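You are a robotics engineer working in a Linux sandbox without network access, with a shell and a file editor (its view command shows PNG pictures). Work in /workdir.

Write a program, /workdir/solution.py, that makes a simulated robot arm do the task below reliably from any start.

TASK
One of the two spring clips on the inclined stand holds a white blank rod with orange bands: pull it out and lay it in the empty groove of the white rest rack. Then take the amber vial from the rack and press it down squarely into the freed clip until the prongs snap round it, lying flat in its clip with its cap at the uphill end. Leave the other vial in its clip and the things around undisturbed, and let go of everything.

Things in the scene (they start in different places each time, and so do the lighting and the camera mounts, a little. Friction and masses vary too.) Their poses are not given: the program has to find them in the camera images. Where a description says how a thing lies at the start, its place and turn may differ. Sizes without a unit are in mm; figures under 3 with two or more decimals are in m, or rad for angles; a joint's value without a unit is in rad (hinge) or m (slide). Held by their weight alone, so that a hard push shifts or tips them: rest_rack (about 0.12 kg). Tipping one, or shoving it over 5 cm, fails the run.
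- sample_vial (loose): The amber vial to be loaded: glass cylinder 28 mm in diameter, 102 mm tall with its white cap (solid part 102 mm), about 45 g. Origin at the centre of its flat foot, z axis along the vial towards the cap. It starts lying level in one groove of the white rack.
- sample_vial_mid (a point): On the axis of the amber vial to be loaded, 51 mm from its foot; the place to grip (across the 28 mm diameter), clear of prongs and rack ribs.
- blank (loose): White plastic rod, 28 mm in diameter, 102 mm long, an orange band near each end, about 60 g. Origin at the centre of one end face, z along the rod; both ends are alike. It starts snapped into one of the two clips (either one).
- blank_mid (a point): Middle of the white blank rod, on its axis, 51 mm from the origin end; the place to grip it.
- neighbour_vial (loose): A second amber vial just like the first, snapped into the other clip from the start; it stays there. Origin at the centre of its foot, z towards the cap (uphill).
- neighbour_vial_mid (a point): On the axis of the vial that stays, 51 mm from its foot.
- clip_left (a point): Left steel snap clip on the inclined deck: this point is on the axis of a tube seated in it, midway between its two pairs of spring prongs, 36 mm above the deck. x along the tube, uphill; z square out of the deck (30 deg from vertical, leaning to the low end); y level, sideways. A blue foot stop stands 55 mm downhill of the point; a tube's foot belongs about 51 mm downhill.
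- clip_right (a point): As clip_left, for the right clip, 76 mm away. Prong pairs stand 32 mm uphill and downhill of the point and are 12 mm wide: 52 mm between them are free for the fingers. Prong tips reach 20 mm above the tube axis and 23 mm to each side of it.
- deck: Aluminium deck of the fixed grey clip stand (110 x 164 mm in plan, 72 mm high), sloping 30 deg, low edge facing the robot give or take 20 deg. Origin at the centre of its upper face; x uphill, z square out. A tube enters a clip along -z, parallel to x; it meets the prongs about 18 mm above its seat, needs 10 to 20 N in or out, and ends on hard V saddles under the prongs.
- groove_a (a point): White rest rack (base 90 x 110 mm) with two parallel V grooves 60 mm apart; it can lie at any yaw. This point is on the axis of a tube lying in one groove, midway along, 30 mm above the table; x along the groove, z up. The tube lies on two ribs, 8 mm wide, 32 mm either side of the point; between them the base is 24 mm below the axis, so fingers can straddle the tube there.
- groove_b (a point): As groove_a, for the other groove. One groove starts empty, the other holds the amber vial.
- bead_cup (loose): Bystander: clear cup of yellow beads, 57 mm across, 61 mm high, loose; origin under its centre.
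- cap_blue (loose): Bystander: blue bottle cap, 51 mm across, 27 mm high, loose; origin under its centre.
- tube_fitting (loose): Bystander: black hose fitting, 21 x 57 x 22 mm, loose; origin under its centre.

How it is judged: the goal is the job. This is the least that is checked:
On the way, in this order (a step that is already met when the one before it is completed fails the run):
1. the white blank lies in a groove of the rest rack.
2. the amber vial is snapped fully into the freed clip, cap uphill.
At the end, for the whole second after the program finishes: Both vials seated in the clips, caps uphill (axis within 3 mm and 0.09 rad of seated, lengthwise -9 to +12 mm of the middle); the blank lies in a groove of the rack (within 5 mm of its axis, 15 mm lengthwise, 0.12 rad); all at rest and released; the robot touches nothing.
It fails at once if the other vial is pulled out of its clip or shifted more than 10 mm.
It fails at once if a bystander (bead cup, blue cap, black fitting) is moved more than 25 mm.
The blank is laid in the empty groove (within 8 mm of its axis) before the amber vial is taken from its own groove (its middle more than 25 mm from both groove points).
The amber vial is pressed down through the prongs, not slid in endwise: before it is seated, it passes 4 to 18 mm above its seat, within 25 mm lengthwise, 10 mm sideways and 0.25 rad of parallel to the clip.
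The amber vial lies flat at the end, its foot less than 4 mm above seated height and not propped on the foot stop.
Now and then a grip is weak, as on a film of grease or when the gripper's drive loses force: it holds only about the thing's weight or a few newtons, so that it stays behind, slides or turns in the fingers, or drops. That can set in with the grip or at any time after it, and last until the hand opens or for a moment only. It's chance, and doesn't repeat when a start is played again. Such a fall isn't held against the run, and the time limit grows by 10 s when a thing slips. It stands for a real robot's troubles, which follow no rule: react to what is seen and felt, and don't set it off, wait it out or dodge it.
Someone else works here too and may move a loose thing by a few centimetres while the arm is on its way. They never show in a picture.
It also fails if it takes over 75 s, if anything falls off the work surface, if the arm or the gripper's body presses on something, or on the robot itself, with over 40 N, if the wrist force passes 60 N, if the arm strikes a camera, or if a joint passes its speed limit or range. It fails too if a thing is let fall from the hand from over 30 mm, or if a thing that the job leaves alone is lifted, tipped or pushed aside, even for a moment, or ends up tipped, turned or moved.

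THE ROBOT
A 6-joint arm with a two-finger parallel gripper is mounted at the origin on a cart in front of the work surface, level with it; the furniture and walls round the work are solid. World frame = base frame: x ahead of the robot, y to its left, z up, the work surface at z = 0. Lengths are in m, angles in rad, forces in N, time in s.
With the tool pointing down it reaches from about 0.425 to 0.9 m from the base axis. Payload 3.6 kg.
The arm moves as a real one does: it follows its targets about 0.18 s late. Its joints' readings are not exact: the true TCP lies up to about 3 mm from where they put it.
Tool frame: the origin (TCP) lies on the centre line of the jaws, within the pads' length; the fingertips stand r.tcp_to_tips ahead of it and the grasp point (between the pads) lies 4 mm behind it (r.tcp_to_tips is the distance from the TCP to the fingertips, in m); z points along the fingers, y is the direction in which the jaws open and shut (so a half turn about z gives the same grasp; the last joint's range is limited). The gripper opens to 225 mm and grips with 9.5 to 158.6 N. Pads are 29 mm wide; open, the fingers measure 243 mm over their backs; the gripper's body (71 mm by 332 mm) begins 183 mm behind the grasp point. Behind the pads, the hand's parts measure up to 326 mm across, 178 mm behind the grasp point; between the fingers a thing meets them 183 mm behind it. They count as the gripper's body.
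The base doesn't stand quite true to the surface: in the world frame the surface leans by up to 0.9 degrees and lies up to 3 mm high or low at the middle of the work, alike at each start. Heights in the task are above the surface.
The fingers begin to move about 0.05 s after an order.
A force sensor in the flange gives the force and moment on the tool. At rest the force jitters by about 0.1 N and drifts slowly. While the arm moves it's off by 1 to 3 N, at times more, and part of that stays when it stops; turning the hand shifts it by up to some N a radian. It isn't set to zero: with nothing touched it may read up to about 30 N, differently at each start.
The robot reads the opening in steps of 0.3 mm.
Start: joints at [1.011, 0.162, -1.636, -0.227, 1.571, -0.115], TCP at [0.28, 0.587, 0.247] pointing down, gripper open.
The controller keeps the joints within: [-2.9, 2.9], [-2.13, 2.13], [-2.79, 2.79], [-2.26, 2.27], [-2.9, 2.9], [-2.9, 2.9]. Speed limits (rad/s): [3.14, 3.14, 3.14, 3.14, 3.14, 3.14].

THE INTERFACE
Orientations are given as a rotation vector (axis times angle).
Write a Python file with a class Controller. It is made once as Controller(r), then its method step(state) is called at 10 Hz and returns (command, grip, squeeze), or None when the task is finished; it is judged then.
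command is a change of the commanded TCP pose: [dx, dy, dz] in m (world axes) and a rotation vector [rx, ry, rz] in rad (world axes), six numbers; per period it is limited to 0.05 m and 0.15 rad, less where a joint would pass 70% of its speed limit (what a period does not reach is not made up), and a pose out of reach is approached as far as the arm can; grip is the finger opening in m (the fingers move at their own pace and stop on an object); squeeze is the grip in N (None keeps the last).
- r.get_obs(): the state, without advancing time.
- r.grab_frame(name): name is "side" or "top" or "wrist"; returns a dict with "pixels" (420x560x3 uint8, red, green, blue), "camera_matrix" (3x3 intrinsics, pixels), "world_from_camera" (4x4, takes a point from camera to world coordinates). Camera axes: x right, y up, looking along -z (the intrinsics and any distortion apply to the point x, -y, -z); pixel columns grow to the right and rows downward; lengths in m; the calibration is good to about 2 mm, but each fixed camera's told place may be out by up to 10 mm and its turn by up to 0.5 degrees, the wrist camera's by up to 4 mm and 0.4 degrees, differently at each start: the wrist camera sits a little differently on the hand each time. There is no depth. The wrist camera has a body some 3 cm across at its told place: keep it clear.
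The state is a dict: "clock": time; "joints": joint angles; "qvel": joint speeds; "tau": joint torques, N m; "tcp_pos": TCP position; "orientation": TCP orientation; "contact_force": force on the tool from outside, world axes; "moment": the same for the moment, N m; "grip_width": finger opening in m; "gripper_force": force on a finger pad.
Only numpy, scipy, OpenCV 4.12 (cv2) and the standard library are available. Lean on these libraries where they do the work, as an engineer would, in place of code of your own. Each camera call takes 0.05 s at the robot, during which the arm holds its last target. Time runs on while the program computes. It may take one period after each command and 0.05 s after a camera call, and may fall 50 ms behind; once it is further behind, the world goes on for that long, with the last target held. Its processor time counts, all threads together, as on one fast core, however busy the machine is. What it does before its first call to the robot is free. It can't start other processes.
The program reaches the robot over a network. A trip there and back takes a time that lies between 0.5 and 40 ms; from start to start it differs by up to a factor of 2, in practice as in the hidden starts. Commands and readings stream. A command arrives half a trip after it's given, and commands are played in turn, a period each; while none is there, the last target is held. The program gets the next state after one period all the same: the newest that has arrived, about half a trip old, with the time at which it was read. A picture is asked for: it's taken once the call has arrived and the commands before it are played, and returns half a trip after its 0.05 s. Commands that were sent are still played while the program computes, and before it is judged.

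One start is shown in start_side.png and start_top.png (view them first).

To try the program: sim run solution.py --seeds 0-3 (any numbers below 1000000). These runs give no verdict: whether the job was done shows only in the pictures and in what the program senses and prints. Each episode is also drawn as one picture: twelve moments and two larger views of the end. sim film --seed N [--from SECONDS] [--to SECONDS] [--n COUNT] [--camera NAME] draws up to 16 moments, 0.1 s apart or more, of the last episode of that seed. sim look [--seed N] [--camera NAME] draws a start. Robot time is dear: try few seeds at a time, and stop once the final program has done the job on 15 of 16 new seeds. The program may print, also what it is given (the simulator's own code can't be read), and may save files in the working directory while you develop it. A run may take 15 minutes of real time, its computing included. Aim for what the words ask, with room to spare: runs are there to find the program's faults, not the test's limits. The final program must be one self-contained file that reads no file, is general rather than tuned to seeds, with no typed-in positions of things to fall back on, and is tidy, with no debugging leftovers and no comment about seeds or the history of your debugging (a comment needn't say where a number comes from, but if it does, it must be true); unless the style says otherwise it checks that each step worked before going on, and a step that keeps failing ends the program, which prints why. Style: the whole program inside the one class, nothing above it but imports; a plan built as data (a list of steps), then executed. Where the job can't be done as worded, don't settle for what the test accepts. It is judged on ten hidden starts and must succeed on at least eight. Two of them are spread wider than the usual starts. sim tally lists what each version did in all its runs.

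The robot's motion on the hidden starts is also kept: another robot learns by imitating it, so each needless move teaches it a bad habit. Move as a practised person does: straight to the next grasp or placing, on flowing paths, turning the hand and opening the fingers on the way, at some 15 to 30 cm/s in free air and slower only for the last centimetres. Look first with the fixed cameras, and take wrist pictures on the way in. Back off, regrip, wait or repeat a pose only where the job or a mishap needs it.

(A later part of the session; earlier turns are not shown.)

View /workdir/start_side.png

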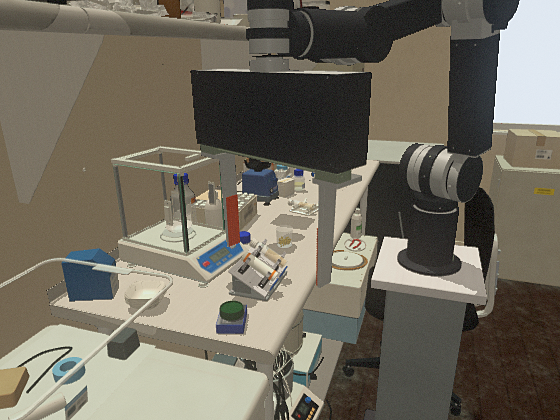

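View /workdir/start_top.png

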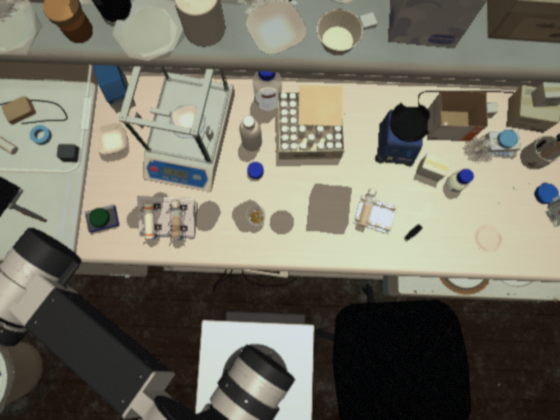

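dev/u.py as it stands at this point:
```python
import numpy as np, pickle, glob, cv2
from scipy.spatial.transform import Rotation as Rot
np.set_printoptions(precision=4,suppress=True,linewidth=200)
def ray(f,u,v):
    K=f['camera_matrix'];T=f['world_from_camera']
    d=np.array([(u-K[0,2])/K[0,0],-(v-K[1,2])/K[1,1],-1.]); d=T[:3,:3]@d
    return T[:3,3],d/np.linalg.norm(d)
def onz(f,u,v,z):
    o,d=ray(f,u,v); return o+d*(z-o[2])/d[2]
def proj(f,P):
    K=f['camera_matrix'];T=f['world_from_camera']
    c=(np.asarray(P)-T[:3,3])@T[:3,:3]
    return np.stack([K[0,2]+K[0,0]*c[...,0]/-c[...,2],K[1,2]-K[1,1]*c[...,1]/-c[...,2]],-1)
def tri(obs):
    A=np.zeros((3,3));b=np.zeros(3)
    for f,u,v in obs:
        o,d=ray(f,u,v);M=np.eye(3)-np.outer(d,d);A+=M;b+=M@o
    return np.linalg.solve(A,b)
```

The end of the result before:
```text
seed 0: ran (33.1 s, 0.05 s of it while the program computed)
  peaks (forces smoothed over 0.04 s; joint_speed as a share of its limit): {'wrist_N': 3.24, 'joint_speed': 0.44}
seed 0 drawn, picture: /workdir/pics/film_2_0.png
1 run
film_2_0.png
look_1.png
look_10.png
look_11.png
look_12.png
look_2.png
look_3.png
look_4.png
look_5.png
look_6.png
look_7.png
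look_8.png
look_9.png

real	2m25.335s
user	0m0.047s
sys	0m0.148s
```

```bash
cd /workdir/dev; python3 -c "
from u import *
log,pics=pickle.load(open('p1.pkl','rb'))
ims=[f['pixels'][...,::-1] for f,o in pics]
for f,o in pics: print(o['clock'],o['joints'],o['tcp_pos'],o['contact_force'],o['grip_width'])
cv2.imwrite('m.png',np.vstack([np.hstack(ims[i:i+3]) for i in range(0,12,3)]))
"
```

View /workdir/dev/m.png

View /workdir/pics/film_2_0.png

```text
3.2167 [ 0.3649 -0.201  -2.1293 -0.3582  1.5708  0.6267] [0.42   0.2405 0.2005] [ 13.3737   5.7715 -21.875 ] 0.060109
4.2833 [ 0.3184 -0.1266 -2.2661 -0.5704  1.5701  0.5812] [0.4303 0.2203 0.1409] [ 13.4483   5.6568 -21.8996] 0.099997
6.95 [-0.3064 -0.0972 -2.1749 -0.508   1.5701 -0.3065] [ 0.5    -0.08    0.1605] [ 12.5815   8.2093 -21.9384] 0.050137
8.2167 [-0.3064  0.0729 -2.3435 -0.8471  1.5701 -0.3065] [ 0.5004 -0.0801  0.0709] [ 13.0235   7.5836 -21.4616] 0.15013400000000002
11.1833 [-0.3074  0.0732 -2.3443 -0.8476  1.5718 -1.7033] [ 0.5002 -0.0799  0.0705] [  4.7446  13.4971 -21.7015] 0.15013400000000002
17.0417 [-0.3181  0.0296 -2.3912 -0.8499  1.5702  1.4272] [ 0.4801 -0.0796  0.0704] [  6.0013  -2.5586 -22.0702] 0.15013400000000002
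20.7 [-0.4138  0.5612 -2.79   -2.242   1.7558 -0.3681] [ 0.5515 -0.0842  0.0795] [ 12.6362   7.5407 -18.2444] 0.15013400000000002
23.6583 [-0.617   0.1677 -2.1621 -0.539   2.018  -2.0614] [ 0.5315 -0.0839  0.0794] [  4.4392  13.0233 -18.5416] 0.15013400000000002
26.6167 [-0.5004  0.1282 -2.0336 -0.396   1.8547 -0.5336] [ 0.5315 -0.0841  0.1094] [ 12.7868   7.6207 -22.0038] 0.060109
29.675 [ 0.4504 -0.2605 -2.3713 -0.7133  1.4138  0.6998] [0.4317 0.2258 0.1897] [ 13.2302   5.4131 -20.2083] 0.060109
30.7333 [ 0.6337 -0.1723 -2.6664 -1.2427  1.1865  0.8351] [0.4216 0.2259 0.1695] [ 13.0847   5.6372 -17.9271] 0.060109
31.8 [ 0.665   0.0581 -2.6513 -1.4452  1.1766  0.867 ] [0.4411 0.2555 0.1341] [ 12.6446   5.3257 -18.1311] 0.060109
```

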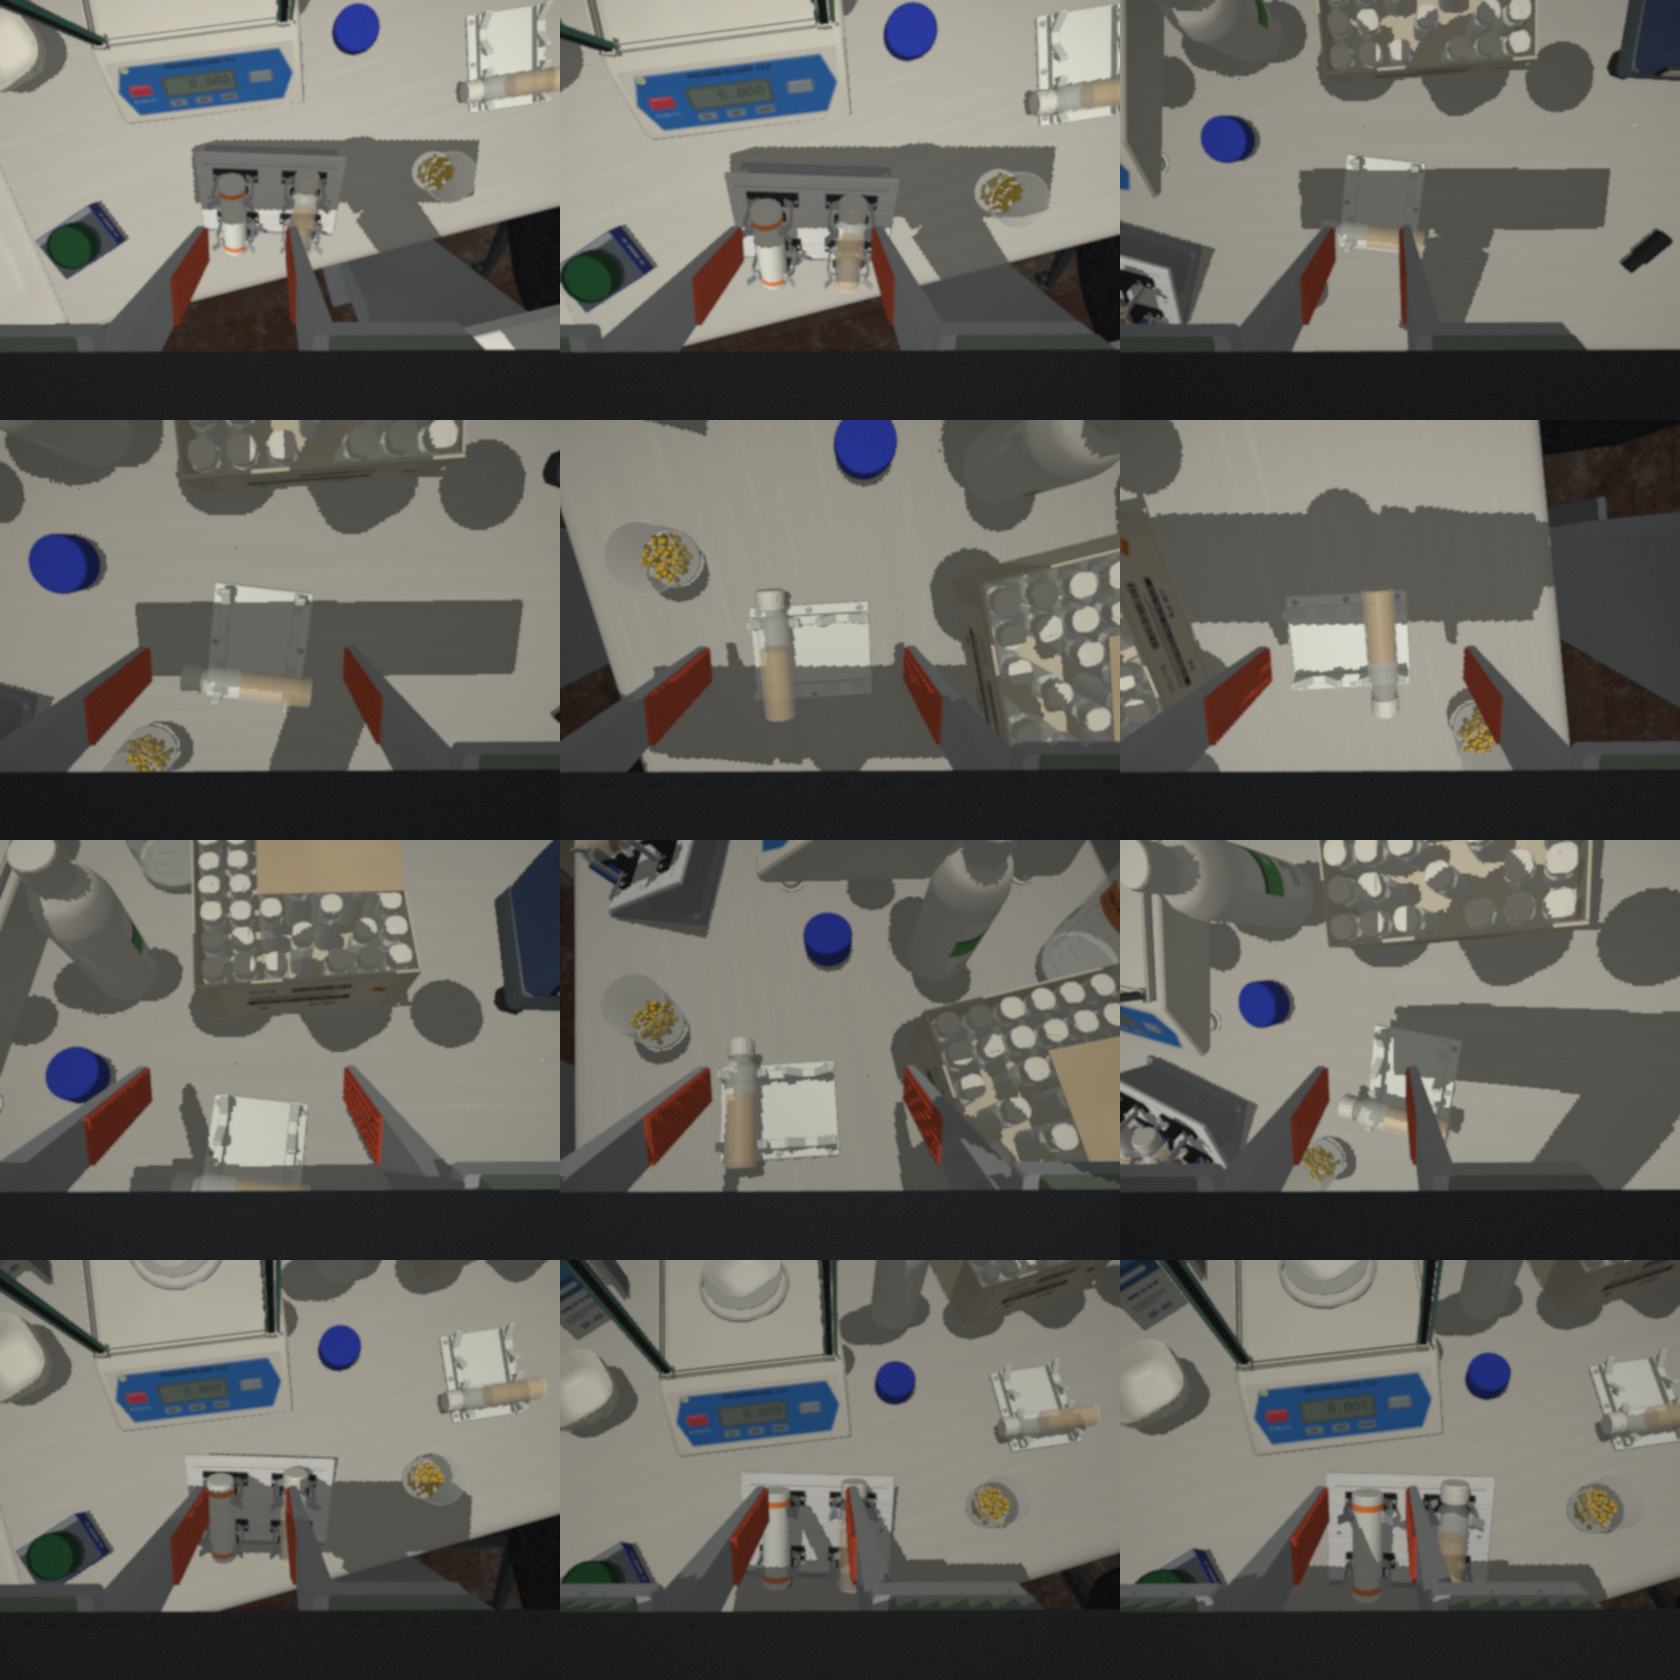

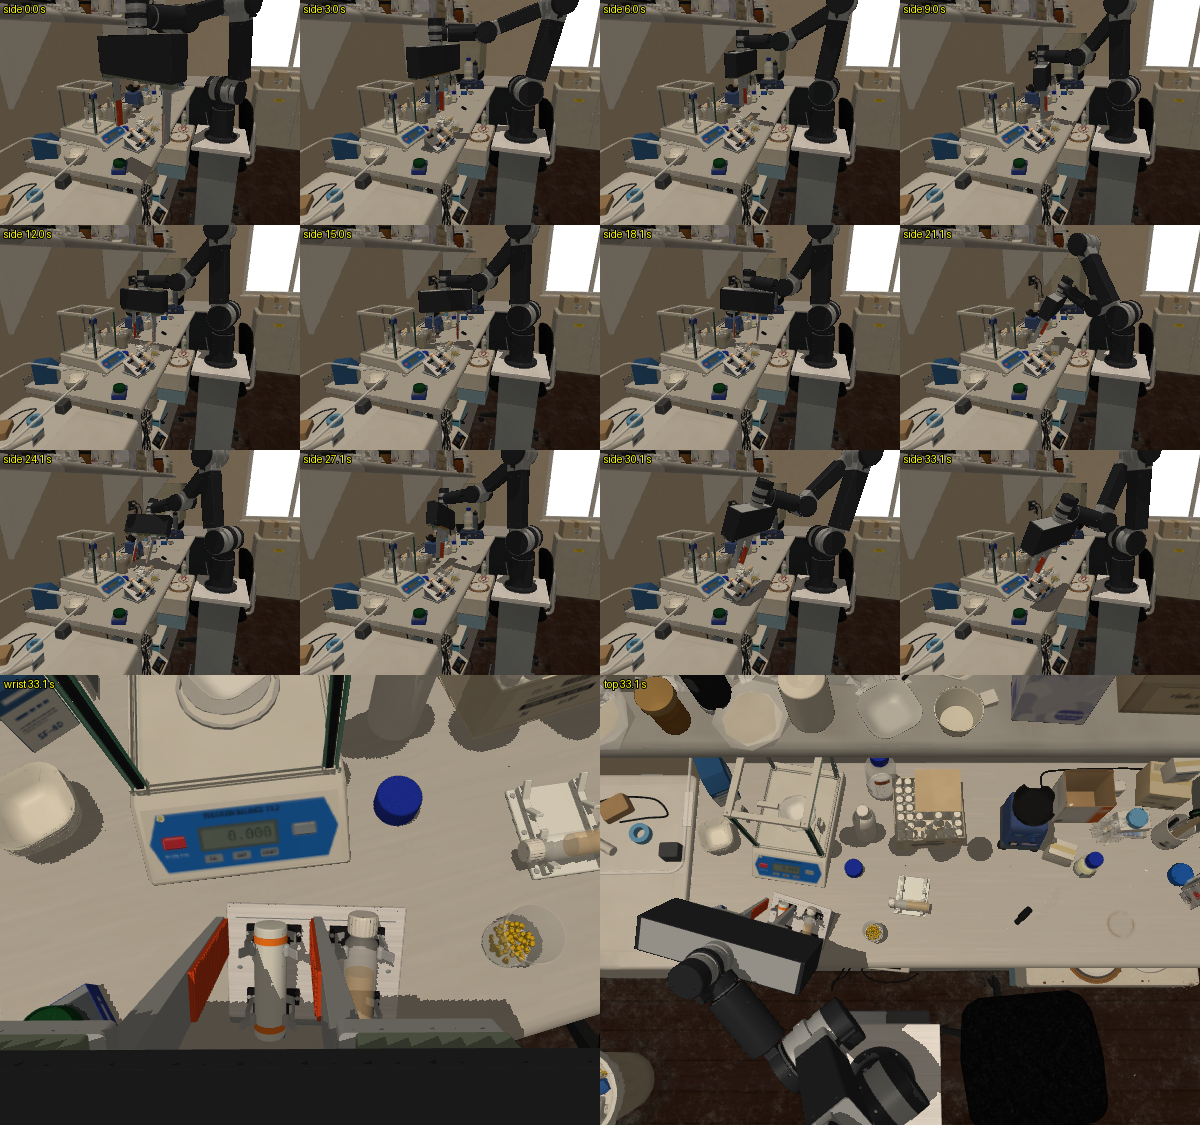

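```bash
cd /workdir/dev; cat > kin.py <<'E'
from u import *
from scipy.optimize import least_squares
log,pics=pickle.load(open('p1.pkl','rb'))
Q=np.array([s['joints'] for s,_,_ in log]);P=np.array([s['tcp_pos'] for s,_,_ in log]);O=Rot.from_rotvec([s['orientation'] for s,_,_ in log])
import itertools
def rots(Q,sg):
    R1=Rot.from_euler('z',Q[:,0]);R2=R1*Rot.from_euler('y',Q[:,1]);R3=R2*Rot.from_euler('y',-Q[:,2]);R4=R3*Rot.from_euler('y',Q[:,3])
    R5=R4*Rot.from_euler(sg[0],sg[1]*(Q[:,4]-np.pi/2)); R6=R5*Rot.from_euler('x',Q[:,5])
    return [R1,R2,R3,R4,R5,R6]
for sg in [('z',1),('z',-1)]:
    Rs=rots(Q,sg); E=(Rs[-1].inv()*O); m=E.mean(); print(sg,m.as_matrix(),np.abs((E*m.inv()).magnitude()).max())
    A=np.concatenate([np.tile(np.eye(3),(len(Q),1,1))]+[r.as_matrix() for r in Rs],2)
    cols=[0,1,2,3,4,6,8,9,11,12,14,15,16,19,20]
    B=A[:,:,cols].reshape(-1,len(cols)); x,*_=np.linalg.lstsq(B,P.ravel(),rcond=1e-6); print(dict(zip(cols,x.round(4))),np.abs(B@x-P.ravel()).max())
for f,o in pics[:4]+pics[-2:]:
    T=np.eye(4);T[:3,:3]=Rot.from_rotvec(o['orientation']).as_matrix();T[:3,3]=o['tcp_pos'];print((np.linalg.inv(T)@f['world_from_camera'])[:3].ravel())
E
python3 kin.py; python3 -c "
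from u import *
log,pics=pickle.load(open('p1.pkl','rb'))
def c(i,u,v): return cv2.resize(pics[i][0]['pixels'][v-80:v+80,u-100:u+100,::-1],None,fx=4,fy=4,interpolation=cv2.INTER_CUBIC)
cv2.imwrite('m.png',np.vstack([np.hstack([c(1,252,230),c(11,290,280)]),np.hstack([c(4,250,235),c(7,215,265)]),np.hstack([c(3,250,225),c(10,470,150-0) if 0 else c(10,460,150)])]))
"
```

View /workdir/dev/m.png

```text
('z', 1) [[ 0. -0.  1.]
 [ 0. -1. -0.]
 [ 1.  0.  0.]] 1.251925139638729e-15
{0: np.float64(-0.0), 1: np.float64(0.0), 2: np.float64(0.2799), 3: np.float64(-0.0), 4: np.float64(0.0748), 6: np.float64(-0.0), 8: np.float64(0.4294), 9: np.float64(-0.0), 11: np.float64(0.3445), 12: np.float64(-0.0), 14: np.float64(0.2409), 15: np.float64(0.3798), 16: np.float64(-0.0), 19: np.float64(0.0), 20: np.float64(-0.0)} 5.967448757360216e-16
('z', -1) [[-0.1593  0.0059  0.9872]
 [-0.0005 -1.      0.0059]
 [ 0.9872  0.0005  0.1593]] 0.8268449696260822
{0: np.float64(0.0165), 1: np.float64(-0.0161), 2: np.float64(0.2927), 3: np.float64(-0.0328), 4: np.float64(0.1746), 6: np.float64(0.0711), 8: np.float64(0.4601), 9: np.float64(0.0497), 11: np.float64(0.3352), 12: np.float64(0.7307), 14: np.float64(0.2264), 15: np.float64(-0.3469), 16: np.float64(-0.0914), 19: np.float64(0.0071), 20: np.float64(-0.004)} 0.0642611660728304
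[-0.0005  0.9764  0.216   0.0884  1.      0.0005  0.0002  0.0243  0.0001  0.216  -0.9764 -0.2848]
[-0.001   0.9765  0.2156  0.0884  1.      0.0009  0.0005  0.0244  0.0003  0.2156 -0.9765 -0.2851]
[-0.0006  0.9764  0.2161  0.0884  1.      0.0006  0.0002  0.0244  0.0001  0.2161 -0.9764 -0.2848]
[-0.0007  0.9764  0.2159  0.0885  1.      0.0007  0.0002  0.0244  0.      0.2159 -0.9764 -0.285 ]
[-0.0006  0.9764  0.2161  0.0885  1.      0.0006  0.0002  0.0244  0.0001  0.2161 -0.9764 -0.2848]
[-0.0005  0.9764  0.2162  0.0883  1.      0.0005 -0.      0.0245 -0.0001  0.2162 -0.9764 -0.2848]
```

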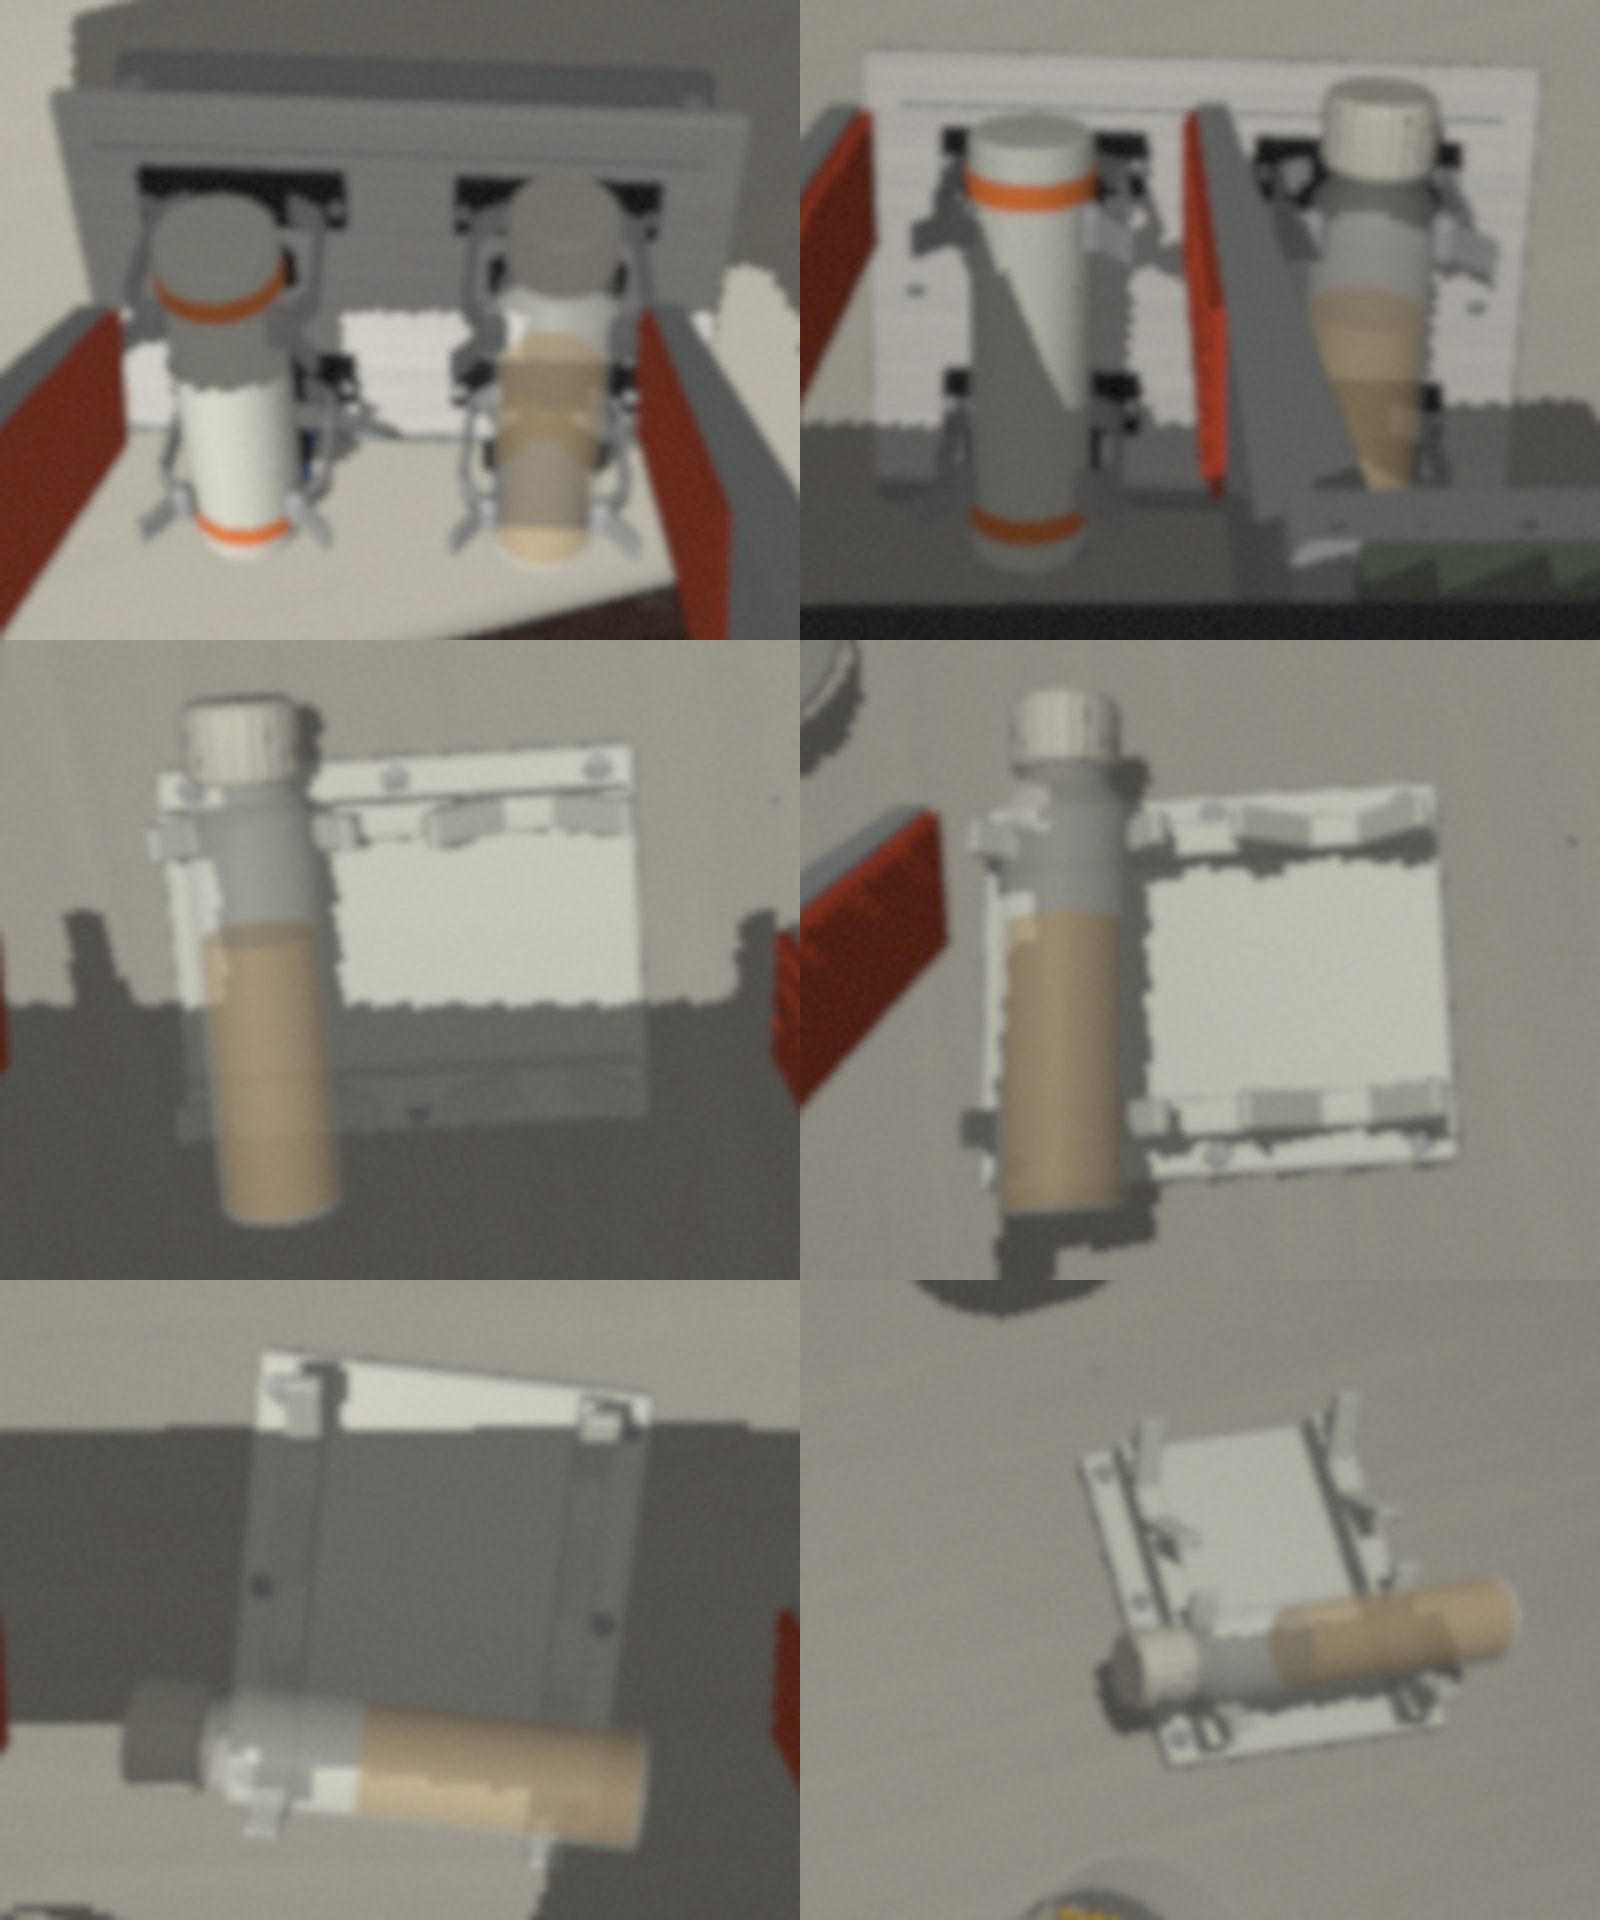

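```bash
cd /workdir/dev; cat >> u.py <<'E'
def ortho(f,c,ex,ey,half=(.08,.08),res=.00025):
    a=np.arange(-half[0],half[0],res);b=np.arange(-half[1],half[1],res)
    P=np.asarray(c)+a[None,:,None]*np.asarray(ex)+b[:,None,None]*np.asarray(ey)
    m=proj(f,P).astype(np.float32)
    return cv2.remap(f['pixels'][...,::-1],m[...,0],m[...,1],cv2.INTER_CUBIC)
def grid(im,step=40):
    im=im.copy()
    for i in range(0,im.shape[1],step):
        for j in range(0,im.shape[0],step): cv2.circle(im,(i,j),1,(0,0,255) if (i==im.shape[1]//2 or j==im.shape[0]//2) else (255,0,0),-1)
    return im
E
python3 -c "
from u import *
log,pics=pickle.load(open('p1.pkl','rb'))
y=np.radians(83);ex=np.array([np.cos(y),np.sin(y),0]);ey=np.array([np.sin(y),-np.cos(y),0])
rows=[]
for z in (.006,.03):
  rows.append(np.hstack([grid(ortho(pics[i][0],[.505,-.07,z],ex,ey)) for i in (4,5,7)]))
cv2.imwrite('m.png',np.vstack(rows))
"
```

View /workdir/dev/m.png

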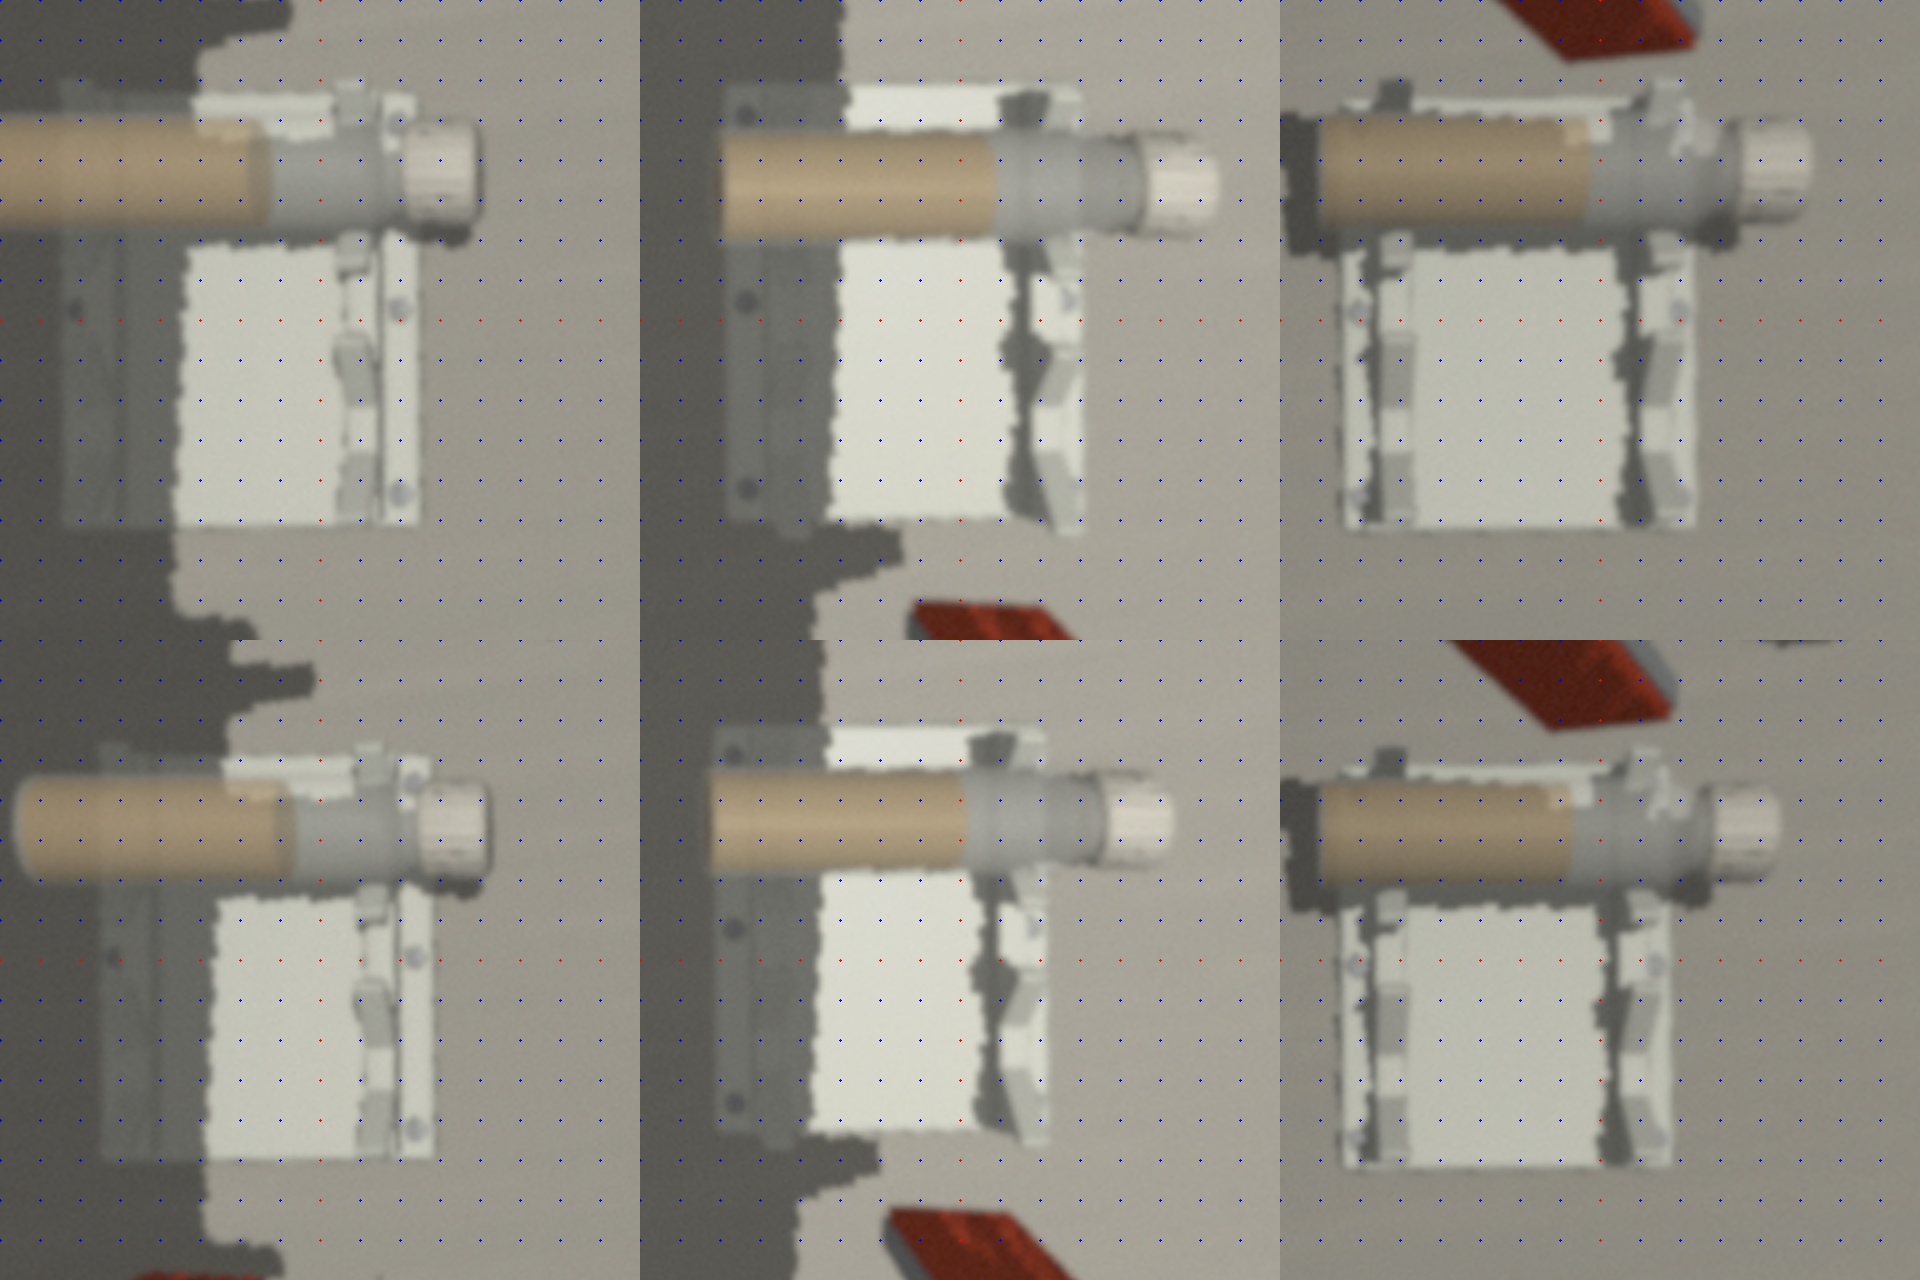

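```bash
cd /workdir/dev; python3 -c "
from u import *
log,pics=pickle.load(open('p1.pkl','rb'))
d=pickle.load(open(glob.glob('start_*')[0],'rb'));t=d['top'];s=d['side']
print('balance top near corners',tri([(t,340/3,372/3),(s,510/3,525/3)]),tri([(t,570/3,402/3),(s,628/3,480/3)]))
print('wash bottle',tri([(t,732/3,357/3),(s,603/3,565/3)]), 'box',tri([(t,830/3,445/3),(s,690/3,650/3)]))
b1=tri([(pics[1][0],152+215/4,150+312/4),(pics[11][0],190+230/4,200+198/4)]);b2=tri([(pics[1][0],152+240/4,150+537/4),(pics[11][0],190+225/4,200+532/4)])
print(b1,b2,np.linalg.norm(b1-b2))
y=np.radians(-15.5);R=(Rot.from_euler('z',y)*Rot.from_euler('y',-np.pi/6)).as_matrix()
c=(b1+b2)/2-.014*R[:,2];print(c)
rows=[np.hstack([grid(ortho(pics[i][0],c-R[:,1]*.038+R[:,2]*z,R[:,0],-R[:,1],(.08,.1))) for i in (1,9,11)]) for z in (0,-.036)]
cv2.imwrite('m.png',np.vstack(rows))
P=np.array([s['tcp_pos'] for s,_,_ in log]);C=np.array([p for _,p,_ in log]);T=np.array([s['clock'] for s,_,_ in log])
for k in range(0,48): print(round(T[k],3),C[k],P[k],log[k][0]['contact_force'],log[k][0]['grip_width'])
"
```

View /workdir/dev/m.png

```text
balance top near corners [0.6237 0.34   0.3062] [0.6008 0.1603 0.3071]
wash bottle [0.6937 0.0435 0.1827] box [ 0.6455 -0.0462  0.0608]
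[0.4406 0.2548 0.1028] [0.3756 0.2752 0.065 ] 0.07794260737294643
[0.4149 0.2631 0.0718]
0.0 [0.2796 0.5865 0.2461] [0.2796 0.5865 0.2461] [  6.8455  13.2329 -22.17  ] 0.224924
0.1 [0.2801 0.5853 0.2459] [0.2795 0.5866 0.246 ] [  6.6773  13.2021 -21.8856] 0.22270800000000002
0.2 [0.2816 0.5815 0.2454] [0.2795 0.5865 0.246 ] [  6.4401  13.2939 -22.0102] 0.211351
0.3 [0.2841 0.5753 0.2446] [0.2804 0.5851 0.2467] [  5.9804  14.7287 -20.4667] 0.198055
0.4 [0.2876 0.5667 0.2434] [0.282  0.58   0.2458] [  5.5232  14.4381 -21.2236] 0.184482
0.5 [0.292  0.5559 0.242 ] [0.2851 0.5729 0.2448] [  6.4824  14.4863 -21.3794] 0.171186
0.6 [0.2972 0.543  0.2403] [0.2891 0.5635 0.2436] [  5.9744  14.0867 -21.8275] 0.157613
0.7 [0.3032 0.5282 0.2383] [0.2939 0.552  0.2421] [  6.1187  13.982  -21.7011] 0.14404
0.8 [0.3099 0.5117 0.2361] [0.2994 0.5386 0.2404] [  6.8894  14.2505 -22.5267] 0.130467
0.9 [0.3171 0.4938 0.2337] [0.3056 0.5236 0.2385] [  7.2568  12.8558 -22.1895] 0.11717100000000001
1.0 [0.3249 0.4747 0.2312] [0.3125 0.5069 0.2363] [  8.8843  13.7018 -22.7998] 0.10359800000000001
1.1 [0.333  0.4547 0.2285] [0.3199 0.4889 0.234 ] [  9.2189  12.9663 -22.1823] 0.09002500000000001
1.2 [0.3413 0.4342 0.2258] [0.3277 0.4697 0.2314] [ 10.9181  13.9281 -22.3982] 0.076729
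1.3 [0.3498 0.4133 0.223 ] [0.3358 0.4497 0.2288] [  8.6098  11.6668 -22.2756] 0.06371
1.4 [0.3582 0.3924 0.2203] [0.3441 0.4293 0.2261] [ 10.9429  13.3899 -22.6191] 0.060386
1.5 [0.3666 0.3718 0.2175] [0.3525 0.4085 0.2233] [ 11.972   12.2286 -22.0102] 0.060109
1.6 [0.3747 0.3518 0.2149] [0.3609 0.3879 0.2206] [ 11.9136  11.519  -21.4206] 0.060109
1.7 [0.3824 0.3327 0.2123] [0.369  0.3676 0.2178] [ 12.2104   9.6533 -22.1464] 0.060109
1.8 [0.3897 0.3148 0.2099] [0.3769 0.348  0.2152] [ 11.5398   9.6267 -22.447 ] 0.060109
1.9 [0.3963 0.2984 0.2078] [0.3844 0.3293 0.2127] [ 13.5158   7.8646 -21.9439] 0.060109
2.0 [0.4023 0.2836 0.2058] [0.3914 0.3119 0.2103] [ 13.1425   7.3644 -21.6782] 0.060109
2.1 [0.4076 0.2707 0.2041] [0.3978 0.2959 0.2081] [ 12.8447   7.1421 -21.0102] 0.060109
2.2 [0.412  0.2598 0.2026] [0.4035 0.2817 0.2062] [ 11.8399   6.0791 -21.7984] 0.060109
2.3 [0.4154 0.2513 0.2015] [0.4085 0.2694 0.2045] [ 13.2735   7.2653 -21.1826] 0.060109
2.4 [0.418  0.245  0.2007] [0.4125 0.2592 0.2031] [ 13.4143   5.6518 -22.8341] 0.060109
2.5 [0.4195 0.2413 0.2002] [0.4157 0.2512 0.2019] [ 13.0204   5.2649 -22.4937] 0.060109
2.6 [0.42 0.24 0.2 ] [0.4179 0.2457 0.2012] [ 13.2382   4.7012 -22.1913] 0.060109
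2.7 [0.42 0.24 0.2 ] [0.4192 0.2425 0.2007] [ 13.3      5.7268 -22.5975] 0.060109
2.8 [0.42 0.24 0.2 ] [0.4197 0.2412 0.2006] [ 13.5301   5.5843 -22.3797] 0.060109
2.9 [0.42 0.24 0.2 ] [0.42   0.2407 0.2005] [ 13.3778   5.5354 -21.9632] 0.060109
3.0 [0.42 0.24 0.2 ] [0.42   0.2406 0.2005] [ 13.1859   5.4488 -21.9455] 0.060109
3.1 [0.42 0.24 0.2 ] [0.42   0.2405 0.2005] [ 13.3462   6.0178 -21.9698] 0.060109
3.317 [0.421  0.2381 0.1943] [0.4201 0.2404 0.2003] [ 13.4371   5.3024 -21.8486] 0.062325000000000005
3.417 [0.4235 0.2331 0.1793] [0.4211 0.2395 0.1987] [ 12.4149   6.2111 -20.5842] 0.073682
3.517 [0.4265 0.2269 0.1607] [0.4235 0.2365 0.1911] [ 13.6295   6.3922 -20.4286] 0.086701
3.617 [0.429  0.2219 0.1457] [0.426  0.2317 0.1767] [ 12.6704   5.2477 -22.6634] 0.097781
3.717 [0.43 0.22 0.14] [0.4282 0.2266 0.1615] [ 13.1304   4.6017 -23.392 ] 0.09972
3.817 [0.43 0.22 0.14] [0.4296 0.2229 0.1507] [ 14.4465   4.7355 -23.5059] 0.099997
3.917 [0.43 0.22 0.14] [0.4302 0.2212 0.1453] [ 13.568    5.3983 -23.2006] 0.099997
4.017 [0.43 0.22 0.14] [0.4304 0.2206 0.143 ] [ 12.8981   6.0503 -21.7514] 0.099997
4.117 [0.43 0.22 0.14] [0.4304 0.2205 0.1418] [ 13.4297   5.317  -21.7286] 0.099997
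4.217 [0.43 0.22 0.14] [0.4303 0.2204 0.1412] [ 13.5693   5.625  -21.4444] 0.099997
4.383 [0.4304 0.2183 0.1401] [0.4303 0.2202 0.1408] [ 12.8521   6.2301 -21.7628] 0.097781
4.483 [0.4316 0.2133 0.1404] [0.4305 0.2192 0.1405] [ 12.788    6.9728 -21.6568] 0.086424
4.583 [0.4335 0.2051 0.141 ] [0.4314 0.2161 0.1399] [ 12.9349   6.904  -21.7451] 0.073128
4.683 [0.4361 0.1939 0.1417] [0.4331 0.2102 0.1393] [ 12.2339   5.7797 -22.2236] 0.059832
4.783 [0.4393 0.18   0.1427] [0.4362 0.2015 0.1408] [ 12.5377   6.2354 -21.8012] 0.051245
4.883 [0.4432 0.1635 0.1438] [0.439  0.1896 0.1419] [ 13.4499   6.0229 -21.3932] 0.050137
```

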